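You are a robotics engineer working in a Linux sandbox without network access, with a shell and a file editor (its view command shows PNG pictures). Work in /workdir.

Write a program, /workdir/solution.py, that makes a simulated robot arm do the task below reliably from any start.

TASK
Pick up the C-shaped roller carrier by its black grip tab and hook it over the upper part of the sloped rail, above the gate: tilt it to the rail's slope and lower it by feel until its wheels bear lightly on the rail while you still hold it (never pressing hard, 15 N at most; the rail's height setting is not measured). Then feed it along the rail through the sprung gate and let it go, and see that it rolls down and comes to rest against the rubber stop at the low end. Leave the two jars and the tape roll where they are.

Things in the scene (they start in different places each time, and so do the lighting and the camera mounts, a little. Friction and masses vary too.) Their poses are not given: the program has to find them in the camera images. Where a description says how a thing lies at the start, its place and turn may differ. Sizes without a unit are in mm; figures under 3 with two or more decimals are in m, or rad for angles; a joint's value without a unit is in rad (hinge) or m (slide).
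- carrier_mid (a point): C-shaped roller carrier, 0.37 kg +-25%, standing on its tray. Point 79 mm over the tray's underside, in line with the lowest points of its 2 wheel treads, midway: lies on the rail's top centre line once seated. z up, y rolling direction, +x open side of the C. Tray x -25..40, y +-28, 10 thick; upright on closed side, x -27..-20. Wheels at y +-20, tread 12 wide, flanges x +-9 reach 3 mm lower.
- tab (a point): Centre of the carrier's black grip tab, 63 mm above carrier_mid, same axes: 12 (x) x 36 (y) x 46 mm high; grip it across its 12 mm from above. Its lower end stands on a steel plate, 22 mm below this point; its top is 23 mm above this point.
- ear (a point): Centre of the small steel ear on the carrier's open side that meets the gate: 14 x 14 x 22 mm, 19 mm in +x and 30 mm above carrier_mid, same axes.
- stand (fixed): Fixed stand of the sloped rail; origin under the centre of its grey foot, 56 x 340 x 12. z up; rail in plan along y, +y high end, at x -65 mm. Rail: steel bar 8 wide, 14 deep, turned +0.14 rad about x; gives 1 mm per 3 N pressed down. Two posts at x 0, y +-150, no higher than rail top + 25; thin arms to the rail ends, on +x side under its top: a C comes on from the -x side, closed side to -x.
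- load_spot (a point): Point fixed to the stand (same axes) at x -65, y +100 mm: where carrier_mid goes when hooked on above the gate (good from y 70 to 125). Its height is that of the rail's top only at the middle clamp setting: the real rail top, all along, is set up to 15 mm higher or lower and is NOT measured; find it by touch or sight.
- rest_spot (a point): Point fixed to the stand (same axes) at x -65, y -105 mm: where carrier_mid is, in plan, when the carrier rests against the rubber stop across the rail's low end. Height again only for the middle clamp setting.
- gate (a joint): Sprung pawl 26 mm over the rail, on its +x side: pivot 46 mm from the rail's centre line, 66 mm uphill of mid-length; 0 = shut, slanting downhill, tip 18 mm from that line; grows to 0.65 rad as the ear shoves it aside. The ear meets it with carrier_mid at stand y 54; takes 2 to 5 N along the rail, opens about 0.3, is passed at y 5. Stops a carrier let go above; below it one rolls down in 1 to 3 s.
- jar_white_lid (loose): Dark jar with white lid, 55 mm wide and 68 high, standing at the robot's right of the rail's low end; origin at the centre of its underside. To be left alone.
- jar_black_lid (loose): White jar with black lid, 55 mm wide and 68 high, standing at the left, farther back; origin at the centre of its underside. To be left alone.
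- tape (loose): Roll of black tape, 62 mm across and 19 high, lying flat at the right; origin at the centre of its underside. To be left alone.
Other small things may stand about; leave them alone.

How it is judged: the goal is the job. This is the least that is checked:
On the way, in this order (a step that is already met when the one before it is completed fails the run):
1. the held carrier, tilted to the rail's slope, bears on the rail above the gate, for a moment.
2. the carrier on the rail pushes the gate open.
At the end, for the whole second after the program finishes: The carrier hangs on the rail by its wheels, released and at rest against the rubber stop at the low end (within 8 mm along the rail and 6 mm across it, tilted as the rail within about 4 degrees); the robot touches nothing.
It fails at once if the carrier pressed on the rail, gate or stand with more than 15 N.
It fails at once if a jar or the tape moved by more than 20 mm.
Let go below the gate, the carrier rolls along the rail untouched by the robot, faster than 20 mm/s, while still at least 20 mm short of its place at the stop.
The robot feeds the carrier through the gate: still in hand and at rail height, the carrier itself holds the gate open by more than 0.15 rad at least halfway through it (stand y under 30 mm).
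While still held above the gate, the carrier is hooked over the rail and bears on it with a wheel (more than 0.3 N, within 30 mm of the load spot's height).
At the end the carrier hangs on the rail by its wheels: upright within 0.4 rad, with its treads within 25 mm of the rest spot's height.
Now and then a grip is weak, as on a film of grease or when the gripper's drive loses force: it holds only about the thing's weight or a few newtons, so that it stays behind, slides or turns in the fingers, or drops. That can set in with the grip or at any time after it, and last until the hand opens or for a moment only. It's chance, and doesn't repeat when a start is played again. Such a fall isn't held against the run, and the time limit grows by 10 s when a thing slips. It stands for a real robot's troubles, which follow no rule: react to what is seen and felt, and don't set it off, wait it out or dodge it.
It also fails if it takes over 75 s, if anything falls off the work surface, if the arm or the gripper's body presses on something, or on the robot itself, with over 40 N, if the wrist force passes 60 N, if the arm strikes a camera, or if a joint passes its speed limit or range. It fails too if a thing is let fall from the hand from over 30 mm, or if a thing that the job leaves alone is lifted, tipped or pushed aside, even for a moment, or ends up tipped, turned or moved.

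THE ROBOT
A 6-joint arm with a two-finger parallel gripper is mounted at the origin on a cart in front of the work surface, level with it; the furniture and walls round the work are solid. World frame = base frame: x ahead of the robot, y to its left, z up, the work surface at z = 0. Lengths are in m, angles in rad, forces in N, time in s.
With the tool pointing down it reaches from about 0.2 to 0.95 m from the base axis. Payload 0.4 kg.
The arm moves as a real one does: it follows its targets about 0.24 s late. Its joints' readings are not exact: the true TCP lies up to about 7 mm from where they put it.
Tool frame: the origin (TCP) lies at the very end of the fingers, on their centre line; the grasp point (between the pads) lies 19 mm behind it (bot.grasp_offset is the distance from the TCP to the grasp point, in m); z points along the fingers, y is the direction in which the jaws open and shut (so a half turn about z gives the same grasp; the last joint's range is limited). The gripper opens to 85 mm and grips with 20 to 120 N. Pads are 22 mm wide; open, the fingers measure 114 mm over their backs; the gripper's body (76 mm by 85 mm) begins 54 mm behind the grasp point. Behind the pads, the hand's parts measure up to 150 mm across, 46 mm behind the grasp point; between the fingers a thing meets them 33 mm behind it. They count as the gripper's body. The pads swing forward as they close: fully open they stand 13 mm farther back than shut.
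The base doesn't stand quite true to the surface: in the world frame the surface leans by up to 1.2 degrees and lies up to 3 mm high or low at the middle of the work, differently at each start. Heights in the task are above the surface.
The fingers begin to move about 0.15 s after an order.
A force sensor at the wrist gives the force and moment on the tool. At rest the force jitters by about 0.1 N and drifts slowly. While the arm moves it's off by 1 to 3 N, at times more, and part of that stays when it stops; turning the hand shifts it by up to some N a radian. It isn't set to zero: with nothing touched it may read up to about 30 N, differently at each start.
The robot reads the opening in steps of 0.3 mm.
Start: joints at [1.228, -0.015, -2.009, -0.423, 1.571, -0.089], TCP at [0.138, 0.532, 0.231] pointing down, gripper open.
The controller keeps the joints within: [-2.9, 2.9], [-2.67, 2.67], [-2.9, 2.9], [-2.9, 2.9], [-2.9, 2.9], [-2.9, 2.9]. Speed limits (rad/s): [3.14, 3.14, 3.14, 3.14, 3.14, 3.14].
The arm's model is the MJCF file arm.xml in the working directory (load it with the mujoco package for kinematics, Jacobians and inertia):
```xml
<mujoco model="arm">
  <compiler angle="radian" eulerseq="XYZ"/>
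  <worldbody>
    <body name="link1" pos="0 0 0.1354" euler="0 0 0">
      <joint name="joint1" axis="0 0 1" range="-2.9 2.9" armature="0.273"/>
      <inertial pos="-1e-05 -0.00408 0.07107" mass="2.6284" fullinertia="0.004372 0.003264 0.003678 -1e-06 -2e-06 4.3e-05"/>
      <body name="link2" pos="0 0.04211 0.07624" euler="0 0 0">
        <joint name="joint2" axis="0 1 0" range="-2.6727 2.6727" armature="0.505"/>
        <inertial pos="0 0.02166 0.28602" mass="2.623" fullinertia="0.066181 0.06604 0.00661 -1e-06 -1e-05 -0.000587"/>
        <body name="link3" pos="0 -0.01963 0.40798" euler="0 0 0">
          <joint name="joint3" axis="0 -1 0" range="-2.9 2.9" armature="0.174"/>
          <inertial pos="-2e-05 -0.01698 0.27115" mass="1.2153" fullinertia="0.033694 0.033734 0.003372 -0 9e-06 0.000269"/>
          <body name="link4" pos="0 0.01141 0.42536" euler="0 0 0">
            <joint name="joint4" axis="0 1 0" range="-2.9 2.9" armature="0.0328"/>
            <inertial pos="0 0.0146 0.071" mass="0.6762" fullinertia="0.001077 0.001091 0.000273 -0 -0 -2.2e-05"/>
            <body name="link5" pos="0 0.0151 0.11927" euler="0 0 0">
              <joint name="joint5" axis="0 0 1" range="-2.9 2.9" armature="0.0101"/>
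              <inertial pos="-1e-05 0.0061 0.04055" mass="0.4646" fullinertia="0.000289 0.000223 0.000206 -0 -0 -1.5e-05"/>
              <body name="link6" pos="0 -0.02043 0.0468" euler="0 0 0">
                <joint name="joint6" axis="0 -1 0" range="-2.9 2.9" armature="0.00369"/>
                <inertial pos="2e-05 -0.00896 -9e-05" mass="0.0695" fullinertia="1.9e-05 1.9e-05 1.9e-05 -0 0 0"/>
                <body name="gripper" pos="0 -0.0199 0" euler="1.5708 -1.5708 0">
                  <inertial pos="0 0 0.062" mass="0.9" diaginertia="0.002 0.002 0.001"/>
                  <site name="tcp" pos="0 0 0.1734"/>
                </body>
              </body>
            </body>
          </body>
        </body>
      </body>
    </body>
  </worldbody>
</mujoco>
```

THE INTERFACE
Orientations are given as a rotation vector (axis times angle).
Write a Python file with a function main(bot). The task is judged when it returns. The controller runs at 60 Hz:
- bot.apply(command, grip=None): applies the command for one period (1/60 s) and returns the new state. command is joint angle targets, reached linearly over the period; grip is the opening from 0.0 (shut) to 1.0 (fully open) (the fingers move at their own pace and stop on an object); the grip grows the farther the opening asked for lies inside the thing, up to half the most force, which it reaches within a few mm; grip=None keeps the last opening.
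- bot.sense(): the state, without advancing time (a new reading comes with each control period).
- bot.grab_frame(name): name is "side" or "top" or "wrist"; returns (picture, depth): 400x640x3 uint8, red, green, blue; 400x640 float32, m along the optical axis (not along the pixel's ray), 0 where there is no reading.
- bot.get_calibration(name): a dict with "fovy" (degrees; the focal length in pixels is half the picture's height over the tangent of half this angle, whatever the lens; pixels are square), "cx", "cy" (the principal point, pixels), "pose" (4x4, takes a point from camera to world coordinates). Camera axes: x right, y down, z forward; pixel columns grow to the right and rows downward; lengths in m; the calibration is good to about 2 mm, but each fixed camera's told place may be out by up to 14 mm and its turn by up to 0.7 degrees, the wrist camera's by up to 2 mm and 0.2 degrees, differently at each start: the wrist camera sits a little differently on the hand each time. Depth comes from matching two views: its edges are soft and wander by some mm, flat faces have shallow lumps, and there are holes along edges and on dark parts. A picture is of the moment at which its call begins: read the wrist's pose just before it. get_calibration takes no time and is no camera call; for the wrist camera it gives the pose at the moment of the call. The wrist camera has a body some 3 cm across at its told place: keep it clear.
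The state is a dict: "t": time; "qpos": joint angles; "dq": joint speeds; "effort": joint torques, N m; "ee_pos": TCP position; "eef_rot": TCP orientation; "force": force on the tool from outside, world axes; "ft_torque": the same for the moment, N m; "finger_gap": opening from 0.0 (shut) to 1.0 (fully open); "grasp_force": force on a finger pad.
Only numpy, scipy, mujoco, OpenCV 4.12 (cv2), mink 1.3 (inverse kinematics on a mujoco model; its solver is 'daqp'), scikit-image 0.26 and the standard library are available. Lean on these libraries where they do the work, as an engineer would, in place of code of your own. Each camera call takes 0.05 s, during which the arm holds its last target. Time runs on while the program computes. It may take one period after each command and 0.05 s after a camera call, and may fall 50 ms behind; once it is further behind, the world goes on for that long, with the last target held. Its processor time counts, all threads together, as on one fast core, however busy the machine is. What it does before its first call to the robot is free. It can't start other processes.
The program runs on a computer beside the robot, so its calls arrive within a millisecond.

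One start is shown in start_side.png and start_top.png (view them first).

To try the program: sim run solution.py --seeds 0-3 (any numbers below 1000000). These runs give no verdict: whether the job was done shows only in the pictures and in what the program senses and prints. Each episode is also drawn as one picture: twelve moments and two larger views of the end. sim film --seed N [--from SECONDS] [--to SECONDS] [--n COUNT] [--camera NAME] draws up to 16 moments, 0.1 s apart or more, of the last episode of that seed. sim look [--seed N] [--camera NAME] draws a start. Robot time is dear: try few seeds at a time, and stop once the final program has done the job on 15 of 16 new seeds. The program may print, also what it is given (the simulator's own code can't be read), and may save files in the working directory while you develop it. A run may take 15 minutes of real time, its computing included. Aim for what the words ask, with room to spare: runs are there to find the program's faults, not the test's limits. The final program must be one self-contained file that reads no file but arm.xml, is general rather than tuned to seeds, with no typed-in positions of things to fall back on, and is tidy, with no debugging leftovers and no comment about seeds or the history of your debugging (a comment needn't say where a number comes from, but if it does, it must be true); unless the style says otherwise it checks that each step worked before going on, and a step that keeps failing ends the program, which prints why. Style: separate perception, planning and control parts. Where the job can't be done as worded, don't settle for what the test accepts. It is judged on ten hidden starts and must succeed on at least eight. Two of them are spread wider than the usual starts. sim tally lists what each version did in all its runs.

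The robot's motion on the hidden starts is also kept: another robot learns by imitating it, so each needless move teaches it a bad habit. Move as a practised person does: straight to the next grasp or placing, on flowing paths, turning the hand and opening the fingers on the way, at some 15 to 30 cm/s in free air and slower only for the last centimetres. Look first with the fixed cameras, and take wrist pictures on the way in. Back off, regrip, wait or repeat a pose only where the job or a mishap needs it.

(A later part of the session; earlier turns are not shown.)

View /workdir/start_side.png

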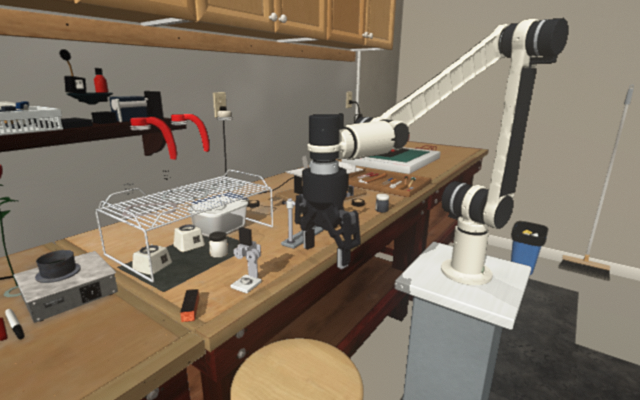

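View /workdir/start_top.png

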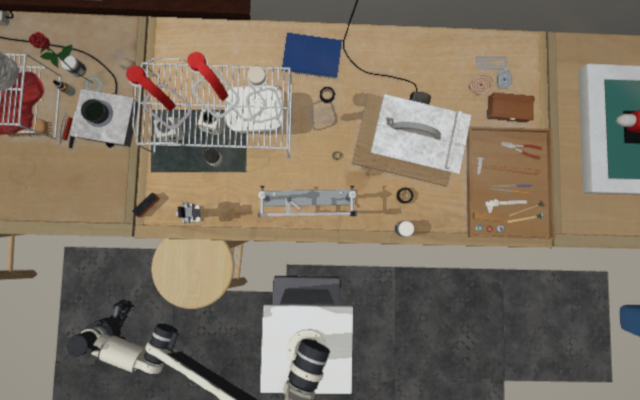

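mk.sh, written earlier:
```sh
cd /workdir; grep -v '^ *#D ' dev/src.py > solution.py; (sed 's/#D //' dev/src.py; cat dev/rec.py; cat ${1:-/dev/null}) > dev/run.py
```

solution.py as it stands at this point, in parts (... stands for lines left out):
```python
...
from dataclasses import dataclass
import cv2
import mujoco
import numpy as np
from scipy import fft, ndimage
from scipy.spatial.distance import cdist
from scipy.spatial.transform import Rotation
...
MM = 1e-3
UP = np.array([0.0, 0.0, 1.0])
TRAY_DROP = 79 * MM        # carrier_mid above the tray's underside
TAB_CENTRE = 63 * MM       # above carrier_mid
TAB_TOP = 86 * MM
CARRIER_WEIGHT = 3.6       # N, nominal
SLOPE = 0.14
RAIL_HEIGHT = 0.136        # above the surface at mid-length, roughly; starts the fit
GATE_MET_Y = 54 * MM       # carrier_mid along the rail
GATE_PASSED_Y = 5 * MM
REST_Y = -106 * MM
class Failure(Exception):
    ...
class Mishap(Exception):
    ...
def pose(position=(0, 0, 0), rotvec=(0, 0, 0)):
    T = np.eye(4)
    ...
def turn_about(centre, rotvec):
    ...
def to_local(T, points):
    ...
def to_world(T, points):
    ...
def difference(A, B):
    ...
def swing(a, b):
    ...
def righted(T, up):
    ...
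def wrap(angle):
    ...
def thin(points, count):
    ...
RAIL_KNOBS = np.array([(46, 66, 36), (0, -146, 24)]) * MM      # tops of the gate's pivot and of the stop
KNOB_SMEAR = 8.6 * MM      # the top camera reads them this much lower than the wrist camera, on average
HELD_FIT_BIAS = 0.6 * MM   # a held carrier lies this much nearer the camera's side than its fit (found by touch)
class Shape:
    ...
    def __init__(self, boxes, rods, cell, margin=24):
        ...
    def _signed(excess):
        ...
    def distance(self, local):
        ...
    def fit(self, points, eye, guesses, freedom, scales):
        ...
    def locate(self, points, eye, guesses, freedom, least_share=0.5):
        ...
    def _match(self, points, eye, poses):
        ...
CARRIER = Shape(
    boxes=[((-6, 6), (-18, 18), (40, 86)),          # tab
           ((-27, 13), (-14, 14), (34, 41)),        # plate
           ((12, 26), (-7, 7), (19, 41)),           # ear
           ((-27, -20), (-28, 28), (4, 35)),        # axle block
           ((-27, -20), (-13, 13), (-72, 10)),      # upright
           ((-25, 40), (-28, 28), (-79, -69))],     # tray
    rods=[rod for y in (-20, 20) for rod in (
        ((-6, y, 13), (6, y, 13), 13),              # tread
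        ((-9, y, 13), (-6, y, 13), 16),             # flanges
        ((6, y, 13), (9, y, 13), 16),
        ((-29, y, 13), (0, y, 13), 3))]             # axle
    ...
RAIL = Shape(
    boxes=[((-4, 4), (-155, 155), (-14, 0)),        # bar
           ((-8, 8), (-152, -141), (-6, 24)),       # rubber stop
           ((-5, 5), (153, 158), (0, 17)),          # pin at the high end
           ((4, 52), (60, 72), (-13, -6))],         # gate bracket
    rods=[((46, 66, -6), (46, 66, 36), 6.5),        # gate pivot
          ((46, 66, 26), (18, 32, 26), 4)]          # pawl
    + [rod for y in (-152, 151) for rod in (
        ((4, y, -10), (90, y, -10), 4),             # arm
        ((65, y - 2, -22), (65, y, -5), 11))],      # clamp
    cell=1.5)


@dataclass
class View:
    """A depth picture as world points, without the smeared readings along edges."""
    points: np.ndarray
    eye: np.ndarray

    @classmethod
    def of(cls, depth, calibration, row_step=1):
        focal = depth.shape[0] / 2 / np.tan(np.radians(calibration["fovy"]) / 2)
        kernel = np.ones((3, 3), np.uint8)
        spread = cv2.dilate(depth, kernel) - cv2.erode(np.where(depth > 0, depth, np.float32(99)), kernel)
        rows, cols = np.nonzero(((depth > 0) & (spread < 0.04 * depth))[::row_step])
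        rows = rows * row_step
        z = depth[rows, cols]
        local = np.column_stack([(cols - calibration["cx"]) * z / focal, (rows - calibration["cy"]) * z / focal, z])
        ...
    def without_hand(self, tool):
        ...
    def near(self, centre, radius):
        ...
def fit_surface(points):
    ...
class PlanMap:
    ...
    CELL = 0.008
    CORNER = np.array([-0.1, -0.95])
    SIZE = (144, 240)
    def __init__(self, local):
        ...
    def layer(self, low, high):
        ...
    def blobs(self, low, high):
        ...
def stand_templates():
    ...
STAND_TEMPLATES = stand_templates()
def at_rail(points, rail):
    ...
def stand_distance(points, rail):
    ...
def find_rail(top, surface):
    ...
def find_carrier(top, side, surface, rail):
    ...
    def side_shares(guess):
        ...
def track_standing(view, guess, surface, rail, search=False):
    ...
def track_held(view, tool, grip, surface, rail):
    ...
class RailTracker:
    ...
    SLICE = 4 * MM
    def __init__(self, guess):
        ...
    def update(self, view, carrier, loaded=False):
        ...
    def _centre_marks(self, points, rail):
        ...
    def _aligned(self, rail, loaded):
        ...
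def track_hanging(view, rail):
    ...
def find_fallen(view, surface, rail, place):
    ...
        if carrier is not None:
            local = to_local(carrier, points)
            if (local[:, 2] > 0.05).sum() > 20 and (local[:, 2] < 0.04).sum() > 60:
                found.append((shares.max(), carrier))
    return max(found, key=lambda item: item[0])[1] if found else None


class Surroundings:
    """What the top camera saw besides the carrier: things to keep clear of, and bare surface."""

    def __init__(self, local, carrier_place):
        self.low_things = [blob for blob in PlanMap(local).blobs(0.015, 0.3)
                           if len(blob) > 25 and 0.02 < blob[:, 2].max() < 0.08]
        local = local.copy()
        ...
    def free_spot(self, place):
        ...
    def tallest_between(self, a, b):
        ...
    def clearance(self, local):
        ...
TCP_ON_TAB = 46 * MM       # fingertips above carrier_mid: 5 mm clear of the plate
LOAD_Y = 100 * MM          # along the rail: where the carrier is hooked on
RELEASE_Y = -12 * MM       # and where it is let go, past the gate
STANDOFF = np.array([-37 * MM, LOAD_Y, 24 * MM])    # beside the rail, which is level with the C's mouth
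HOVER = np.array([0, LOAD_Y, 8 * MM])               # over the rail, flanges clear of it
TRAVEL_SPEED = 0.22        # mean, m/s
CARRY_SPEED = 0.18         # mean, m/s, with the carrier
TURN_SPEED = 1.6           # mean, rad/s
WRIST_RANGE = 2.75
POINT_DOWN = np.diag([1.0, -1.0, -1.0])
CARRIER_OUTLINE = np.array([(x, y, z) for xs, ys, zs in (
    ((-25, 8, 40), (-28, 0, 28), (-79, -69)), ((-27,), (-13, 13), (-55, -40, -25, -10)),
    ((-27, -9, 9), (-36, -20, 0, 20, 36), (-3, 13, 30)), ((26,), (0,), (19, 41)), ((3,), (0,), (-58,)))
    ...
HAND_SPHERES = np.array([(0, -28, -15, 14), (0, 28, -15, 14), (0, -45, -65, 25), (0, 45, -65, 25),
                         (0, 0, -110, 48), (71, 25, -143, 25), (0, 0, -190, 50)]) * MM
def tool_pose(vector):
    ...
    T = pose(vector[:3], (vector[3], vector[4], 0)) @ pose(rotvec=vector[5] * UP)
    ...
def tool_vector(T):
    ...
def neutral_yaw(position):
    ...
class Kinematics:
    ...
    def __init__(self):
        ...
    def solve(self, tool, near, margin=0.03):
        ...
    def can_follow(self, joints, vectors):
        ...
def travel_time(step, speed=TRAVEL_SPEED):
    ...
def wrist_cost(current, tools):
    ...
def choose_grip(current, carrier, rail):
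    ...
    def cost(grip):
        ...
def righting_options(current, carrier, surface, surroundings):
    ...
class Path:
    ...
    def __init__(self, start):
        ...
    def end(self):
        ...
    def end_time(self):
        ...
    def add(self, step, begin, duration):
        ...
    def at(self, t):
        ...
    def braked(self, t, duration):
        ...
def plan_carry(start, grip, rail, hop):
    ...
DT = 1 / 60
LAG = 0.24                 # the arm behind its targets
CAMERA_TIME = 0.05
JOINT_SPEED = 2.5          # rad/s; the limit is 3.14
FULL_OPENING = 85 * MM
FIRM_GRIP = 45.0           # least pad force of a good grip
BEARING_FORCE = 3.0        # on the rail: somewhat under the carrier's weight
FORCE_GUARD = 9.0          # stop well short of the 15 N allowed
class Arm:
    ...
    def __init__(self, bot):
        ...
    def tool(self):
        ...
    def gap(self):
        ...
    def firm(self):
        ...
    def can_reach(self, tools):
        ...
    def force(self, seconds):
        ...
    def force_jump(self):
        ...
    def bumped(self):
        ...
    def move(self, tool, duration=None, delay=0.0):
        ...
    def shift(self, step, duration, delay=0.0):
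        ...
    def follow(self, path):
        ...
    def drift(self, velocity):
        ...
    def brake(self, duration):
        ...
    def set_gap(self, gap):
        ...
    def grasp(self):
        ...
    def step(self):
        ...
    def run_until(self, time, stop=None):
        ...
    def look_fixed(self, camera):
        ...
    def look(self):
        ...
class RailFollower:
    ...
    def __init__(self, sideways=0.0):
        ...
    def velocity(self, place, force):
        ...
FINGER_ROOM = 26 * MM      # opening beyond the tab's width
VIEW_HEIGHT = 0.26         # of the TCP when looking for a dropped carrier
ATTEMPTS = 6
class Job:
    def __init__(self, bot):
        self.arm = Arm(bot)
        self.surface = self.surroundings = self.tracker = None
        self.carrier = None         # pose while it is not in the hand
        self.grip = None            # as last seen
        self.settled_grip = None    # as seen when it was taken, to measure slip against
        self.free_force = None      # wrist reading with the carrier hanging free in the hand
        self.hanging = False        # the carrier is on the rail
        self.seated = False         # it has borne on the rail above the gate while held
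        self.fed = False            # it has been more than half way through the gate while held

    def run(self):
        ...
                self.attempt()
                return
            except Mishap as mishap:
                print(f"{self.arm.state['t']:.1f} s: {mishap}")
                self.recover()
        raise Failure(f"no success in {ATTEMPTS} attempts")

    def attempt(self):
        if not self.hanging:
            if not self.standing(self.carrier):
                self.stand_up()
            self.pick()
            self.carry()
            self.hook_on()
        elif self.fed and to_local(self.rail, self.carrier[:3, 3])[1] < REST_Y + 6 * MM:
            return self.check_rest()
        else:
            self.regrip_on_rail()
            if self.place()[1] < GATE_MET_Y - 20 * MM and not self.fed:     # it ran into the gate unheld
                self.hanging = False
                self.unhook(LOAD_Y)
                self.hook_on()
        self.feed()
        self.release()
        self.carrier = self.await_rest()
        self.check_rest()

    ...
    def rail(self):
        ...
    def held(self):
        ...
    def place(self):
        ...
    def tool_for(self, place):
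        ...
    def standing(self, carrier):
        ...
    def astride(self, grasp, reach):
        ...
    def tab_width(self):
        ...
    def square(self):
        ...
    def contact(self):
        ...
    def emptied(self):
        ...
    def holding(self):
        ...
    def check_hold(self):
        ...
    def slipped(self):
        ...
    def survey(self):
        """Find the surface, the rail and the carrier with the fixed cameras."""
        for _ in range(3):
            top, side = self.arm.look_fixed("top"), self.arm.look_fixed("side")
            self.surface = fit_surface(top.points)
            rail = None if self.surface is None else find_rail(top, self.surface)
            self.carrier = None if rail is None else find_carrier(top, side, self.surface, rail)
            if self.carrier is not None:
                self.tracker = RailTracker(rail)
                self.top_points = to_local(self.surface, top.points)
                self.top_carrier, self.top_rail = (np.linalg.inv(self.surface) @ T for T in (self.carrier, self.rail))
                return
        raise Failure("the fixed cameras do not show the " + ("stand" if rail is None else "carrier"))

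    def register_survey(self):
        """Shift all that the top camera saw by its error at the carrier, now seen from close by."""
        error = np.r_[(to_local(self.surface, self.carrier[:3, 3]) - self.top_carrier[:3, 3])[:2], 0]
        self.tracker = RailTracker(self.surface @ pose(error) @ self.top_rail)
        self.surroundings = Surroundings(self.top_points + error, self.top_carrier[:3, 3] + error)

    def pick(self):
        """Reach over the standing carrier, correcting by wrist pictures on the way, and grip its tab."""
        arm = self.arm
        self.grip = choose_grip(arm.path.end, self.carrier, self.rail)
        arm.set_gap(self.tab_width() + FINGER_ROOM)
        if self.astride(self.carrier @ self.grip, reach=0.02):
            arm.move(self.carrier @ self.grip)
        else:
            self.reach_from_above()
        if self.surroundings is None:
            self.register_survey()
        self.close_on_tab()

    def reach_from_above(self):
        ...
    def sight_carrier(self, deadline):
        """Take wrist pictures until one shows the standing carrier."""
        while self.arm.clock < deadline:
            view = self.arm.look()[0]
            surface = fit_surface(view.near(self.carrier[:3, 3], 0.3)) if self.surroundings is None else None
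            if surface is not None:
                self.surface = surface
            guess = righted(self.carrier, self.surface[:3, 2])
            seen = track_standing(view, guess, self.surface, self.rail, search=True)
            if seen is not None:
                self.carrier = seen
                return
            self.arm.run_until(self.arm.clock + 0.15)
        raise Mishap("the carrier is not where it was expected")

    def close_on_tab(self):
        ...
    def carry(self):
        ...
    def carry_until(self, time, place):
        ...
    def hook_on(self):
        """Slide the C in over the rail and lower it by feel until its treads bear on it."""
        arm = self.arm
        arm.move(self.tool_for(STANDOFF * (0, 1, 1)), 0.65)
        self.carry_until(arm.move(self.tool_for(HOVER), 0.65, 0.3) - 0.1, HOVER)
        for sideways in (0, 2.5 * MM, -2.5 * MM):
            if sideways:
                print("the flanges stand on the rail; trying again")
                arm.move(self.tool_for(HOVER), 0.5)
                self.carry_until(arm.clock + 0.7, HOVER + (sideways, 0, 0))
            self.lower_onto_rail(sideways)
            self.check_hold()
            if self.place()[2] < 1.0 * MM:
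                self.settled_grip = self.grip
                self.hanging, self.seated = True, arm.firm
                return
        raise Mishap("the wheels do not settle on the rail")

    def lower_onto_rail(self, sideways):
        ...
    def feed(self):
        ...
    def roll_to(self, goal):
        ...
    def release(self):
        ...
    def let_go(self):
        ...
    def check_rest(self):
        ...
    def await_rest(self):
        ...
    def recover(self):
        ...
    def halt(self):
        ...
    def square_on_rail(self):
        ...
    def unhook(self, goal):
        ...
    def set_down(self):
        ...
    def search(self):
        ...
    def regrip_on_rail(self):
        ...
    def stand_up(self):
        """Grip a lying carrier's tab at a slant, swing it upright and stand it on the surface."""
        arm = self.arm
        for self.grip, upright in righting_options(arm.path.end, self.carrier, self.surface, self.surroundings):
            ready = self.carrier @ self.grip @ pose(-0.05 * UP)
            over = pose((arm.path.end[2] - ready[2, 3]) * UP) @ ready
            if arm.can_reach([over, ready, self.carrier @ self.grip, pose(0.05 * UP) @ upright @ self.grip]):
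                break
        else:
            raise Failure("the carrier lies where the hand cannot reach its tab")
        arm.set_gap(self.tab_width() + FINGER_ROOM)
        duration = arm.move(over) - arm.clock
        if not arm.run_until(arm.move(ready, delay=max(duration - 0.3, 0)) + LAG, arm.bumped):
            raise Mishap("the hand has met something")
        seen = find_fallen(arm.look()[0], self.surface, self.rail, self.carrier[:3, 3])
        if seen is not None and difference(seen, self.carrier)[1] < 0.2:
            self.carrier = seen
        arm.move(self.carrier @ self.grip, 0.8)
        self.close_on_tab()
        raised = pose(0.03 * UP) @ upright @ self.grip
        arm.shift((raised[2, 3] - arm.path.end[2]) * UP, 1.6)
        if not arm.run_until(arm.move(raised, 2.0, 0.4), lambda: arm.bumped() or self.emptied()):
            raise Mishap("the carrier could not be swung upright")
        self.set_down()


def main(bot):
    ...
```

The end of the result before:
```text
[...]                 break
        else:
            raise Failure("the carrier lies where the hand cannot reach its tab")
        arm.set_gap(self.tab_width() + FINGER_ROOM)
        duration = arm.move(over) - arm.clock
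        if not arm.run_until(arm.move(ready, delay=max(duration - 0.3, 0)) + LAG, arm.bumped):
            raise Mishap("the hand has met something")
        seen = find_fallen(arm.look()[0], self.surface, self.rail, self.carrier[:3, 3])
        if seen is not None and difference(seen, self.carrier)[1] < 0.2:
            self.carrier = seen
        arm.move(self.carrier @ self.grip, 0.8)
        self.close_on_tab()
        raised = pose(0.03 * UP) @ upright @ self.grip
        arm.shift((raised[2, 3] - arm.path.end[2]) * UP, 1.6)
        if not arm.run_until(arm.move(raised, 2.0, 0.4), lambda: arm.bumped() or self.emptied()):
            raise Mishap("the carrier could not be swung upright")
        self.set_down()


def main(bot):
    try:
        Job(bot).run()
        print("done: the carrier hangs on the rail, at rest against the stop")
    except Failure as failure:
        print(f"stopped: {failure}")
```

```bash
cd /workdir; sed -n '/seed 22: ran/,/seated/p' dev/o.txt | head -24; python - <<'E'
s=open('dev/src.py').read()
def rep(a,b):
    global s
    assert s.count(a)==1,(s.count(a),a)
    s=s.replace(a,b)
def between(a,b,new):
    global s
    i=s.index(a);j=s.index(b,i);s=s[:i]+new+s[j:]
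rep('''        self.surface = self.surroundings = self.tracker = None
''','''        self.surface = self.surroundings = self.tracker = None
        self.overview = None        # what the top camera saw, until a close look has corrected it
''')
rep('''                self.tracker = RailTracker(rail)
                self.top_points = to_local(self.surface, top.points)
                self.top_carrier, self.top_rail = (np.linalg.inv(self.surface) @ T for T in (self.carrier, self.rail))
                return
''','''                self.overview = Overview(to_local(self.surface, top.points), to_local(self.surface, self.carrier[:3, 3]),
                                         np.linalg.inv(self.surface) @ rail)
                self.adopt_overview()
                return
'''.replace("Overview(to_local(self.surface, top.points), to_local","Overview(to_local(self.surface, top.points),\n                                         to_local"))
between("    def register_survey","    def pick",'''    def adopt_overview(self):
        """Take over what the top camera saw, shifted by its error at the carrier as that is now known."""
        seen = self.overview
        error = (to_local(self.surface, self.carrier[:3, 3]) - seen.carrier_place) * (1, 1, 0)
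        self.tracker = RailTracker(self.surface @ pose(error) @ seen.rail)
        self.surroundings = Surroundings(seen.points + error, seen.carrier_place + error)

''')
rep('''        if self.surroundings is None:
            self.register_survey()
''','''        if self.overview is not None:
            self.adopt_overview()
            self.overview = None
''')
rep("0.3)) if self.surroundings is None else None","0.3)) if self.overview is not None else None")
rep('''class Surroundings:''','''@dataclass
class Overview:
    """The top camera's findings, in the surface's frame."""
    points: np.ndarray
    carrier_place: np.ndarray
    rail: np.ndarray


class Surroundings:''')
rep('''        for sideways in (0, 2.5 * MM, -2.5 * MM):
            if sideways:
                print("the flanges stand on the rail; trying again")
''','''        for retry, sideways in enumerate((0, 0, 2.5 * MM, -2.5 * MM)):
            if retry:
                print("the treads are not down on the rail; trying again")
''')
rep("            if self.place()[2] < 1.0 * MM:\n","            if self.place()[2] < 1.0 * MM and self.square():\n")
rep('''        for self.grip, upright in righting_options(arm.path.end, self.carrier, self.surface, self.surroundings):
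            ready = self.carrier @ self.grip @ pose(-0.05 * UP)
''','''        for grip, upright in righting_options(arm.path.end, self.carrier, self.surface, self.surroundings):
            ready = self.carrier @ grip @ pose(-0.05 * UP)
''')
rep("[over, ready, self.carrier @ self.grip, pose(0.05 * UP) @ upright @ self.grip]","[over, ready, self.carrier @ grip, pose(0.05 * UP) @ upright @ grip]")
rep('''cannot reach its tab")
''','''cannot reach its tab")
        self.grip = grip
''')
rep('''    def attempt(self):
''','''    def attempt(self):
        """Do what is left of the job, from wherever the carrier now rests."""
''')
rep('''            return self.check_rest()
''','''            self.check_rest()
            return
''')
open('dev/src.py','w').write(s)
E
sh dev/mk.sh; awk 'length>120{print FNR": "length}' solution.py; grep -n '#D\|seed' solution.py; sim run solution.py --seeds 100-107 | grep -v drawn
```

```text
seed 22: ran (31.52 s, 0.08 s of it while the program computed)
  peaks (forces smoothed over 0.04 s; joint_speed as a share of its limit): {'wrist_N': 7.39, 'joint_speed': 0.6}
  printed:
       cand 0.085 [0.515 0.452 0.154] 161 0.78 1.53
    t 3.37 [  46.   551.1 -139.7] grip [-0.3  0.1 46.3] slip [0. 0.] 60
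    carry plan 0.0 0.01834472514444941 3.301905579505243 0.03
    3.5 s: the grip has gone weak
    t 3.67 [  45.8  550.7 -140. ] grip [-0.5  0.1 46.3] slip [0.2 0.2] 18
    t 3.82 [  44.9  549.8 -140.2] grip [-0.6  0.1 46.4] slip [0.4 0. ] 18
    t 3.97 [  45.1  549.8 -139.9] grip [-0.7  0.  46.5] slip [0.4 0.2] 18
    t 4.12 [  45.2  550.2 -140. ] grip [-0.7  0.1 46.6] slip [0.5 0.3] 18
    t 4.27 [  45.2  550.4 -139.9] grip [-0.8  0.1 46.7] slip [0.6 0.4] 18
    t 5.4 [  45.5  550.2 -140.3] grip [-0.2 -0.4 46. ] slip [0. 0.] 61
    carry plan 0.0 0.018277952598751545 3.303053552244897 0.03
    5.6 s: the grip has gone weak
    t 5.72 [  45.4  550.3 -140.3] grip [-0.5 -0.8 46. ] slip [0.4 0.1] 17
    t 5.87 [  45.7  550.5 -140.2] grip [-0.9 -1.2 48.2] slip [2.4 0.2] 17
    t 6.02 [  45.8  550.9 -139.8] grip [-0.9 -1.2 48.4] slip [2.7 0.3] 17
    t 6.17 [  46.7  551.5 -140.4] grip [-0.7 -0.8 50. ] slip [4.  0.4] 16
    t 6.32 [  46.2  551.3 -140.2] grip [-0.8 -0.7 50. ] slip [4.1 0.4] 16
    t 7.47 [  45.8  551.4 -140.3] grip [-0.2 -0.3 46.1] slip [0. 0.] 61
    carry plan 0.0 0.018284242087841036 3.305540678585883 0.03
    t 7.77 [  45.7  551.3 -140.4] grip [-0.4 -0.6 46.1] slip [0.3 0.1] 61
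    t 8.07 [  45.5  552.7 -124.8] grip [-0.5 -0.7 46.2] slip [0.5 0. ] 60
seed 100: ran (15.37 s, 0.12 s of it while the program computed)
  peaks (forces smoothed over 0.04 s; joint_speed as a share of its limit): {'wrist_N': 5.33, 'joint_speed': 0.74}
  printed:
    done: the carrier hangs on the rail, at rest against the stop
seed 101: ran (14.53 s, 0.12 s of it while the program computed)
  peaks (forces smoothed over 0.04 s; joint_speed as a share of its limit): {'wrist_N': 4.35, 'joint_speed': 0.64}
  printed:
    done: the carrier hangs on the rail, at rest against the stop
seed 102: ran (15.0 s, 0.12 s of it while the program computed)
  peaks (forces smoothed over 0.04 s; joint_speed as a share of its limit): {'wrist_N': 3.58, 'joint_speed': 0.73}
  printed:
    done: the carrier hangs on the rail, at rest against the stop
seed 103: ran (15.71 s, 0.12 s of it while the program computed)
  peaks (forces smoothed over 0.04 s; joint_speed as a share of its limit): {'wrist_N': 4.65, 'joint_speed': 0.72}
  printed:
    done: the carrier hangs on the rail, at rest against the stop
seed 104: ran (13.73 s, 0.12 s of it while the program computed)
  peaks (forces smoothed over 0.04 s; joint_speed as a share of its limit): {'wrist_N': 3.77, 'joint_speed': 0.23}
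  printed:
    done: the carrier hangs on the rail, at rest against the stop
seed 105: ran (13.93 s, 0.12 s of it while the program computed)
  peaks (forces smoothed over 0.04 s; joint_speed as a share of its limit): {'wrist_N': 4.8, 'joint_speed': 0.47}
  printed:
    done: the carrier hangs on the rail, at rest against the stop
seed 106: ran (14.68 s, 0.12 s of it while the program computed)
  peaks (forces smoothed over 0.04 s; joint_speed as a share of its limit): {'wrist_N': 4.22, 'joint_speed': 0.62}
  printed:
    done: the carrier hangs on the rail, at rest against the stop
seed 107: ran (14.36 s, 0.11 s of it while the program computed)
  peaks (forces smoothed over 0.04 s; joint_speed as a share of its limit): {'wrist_N': 5.24, 'joint_speed': 0.77}
  printed:
    done: the carrier hangs on the rail, at rest against the stop
8 run
```

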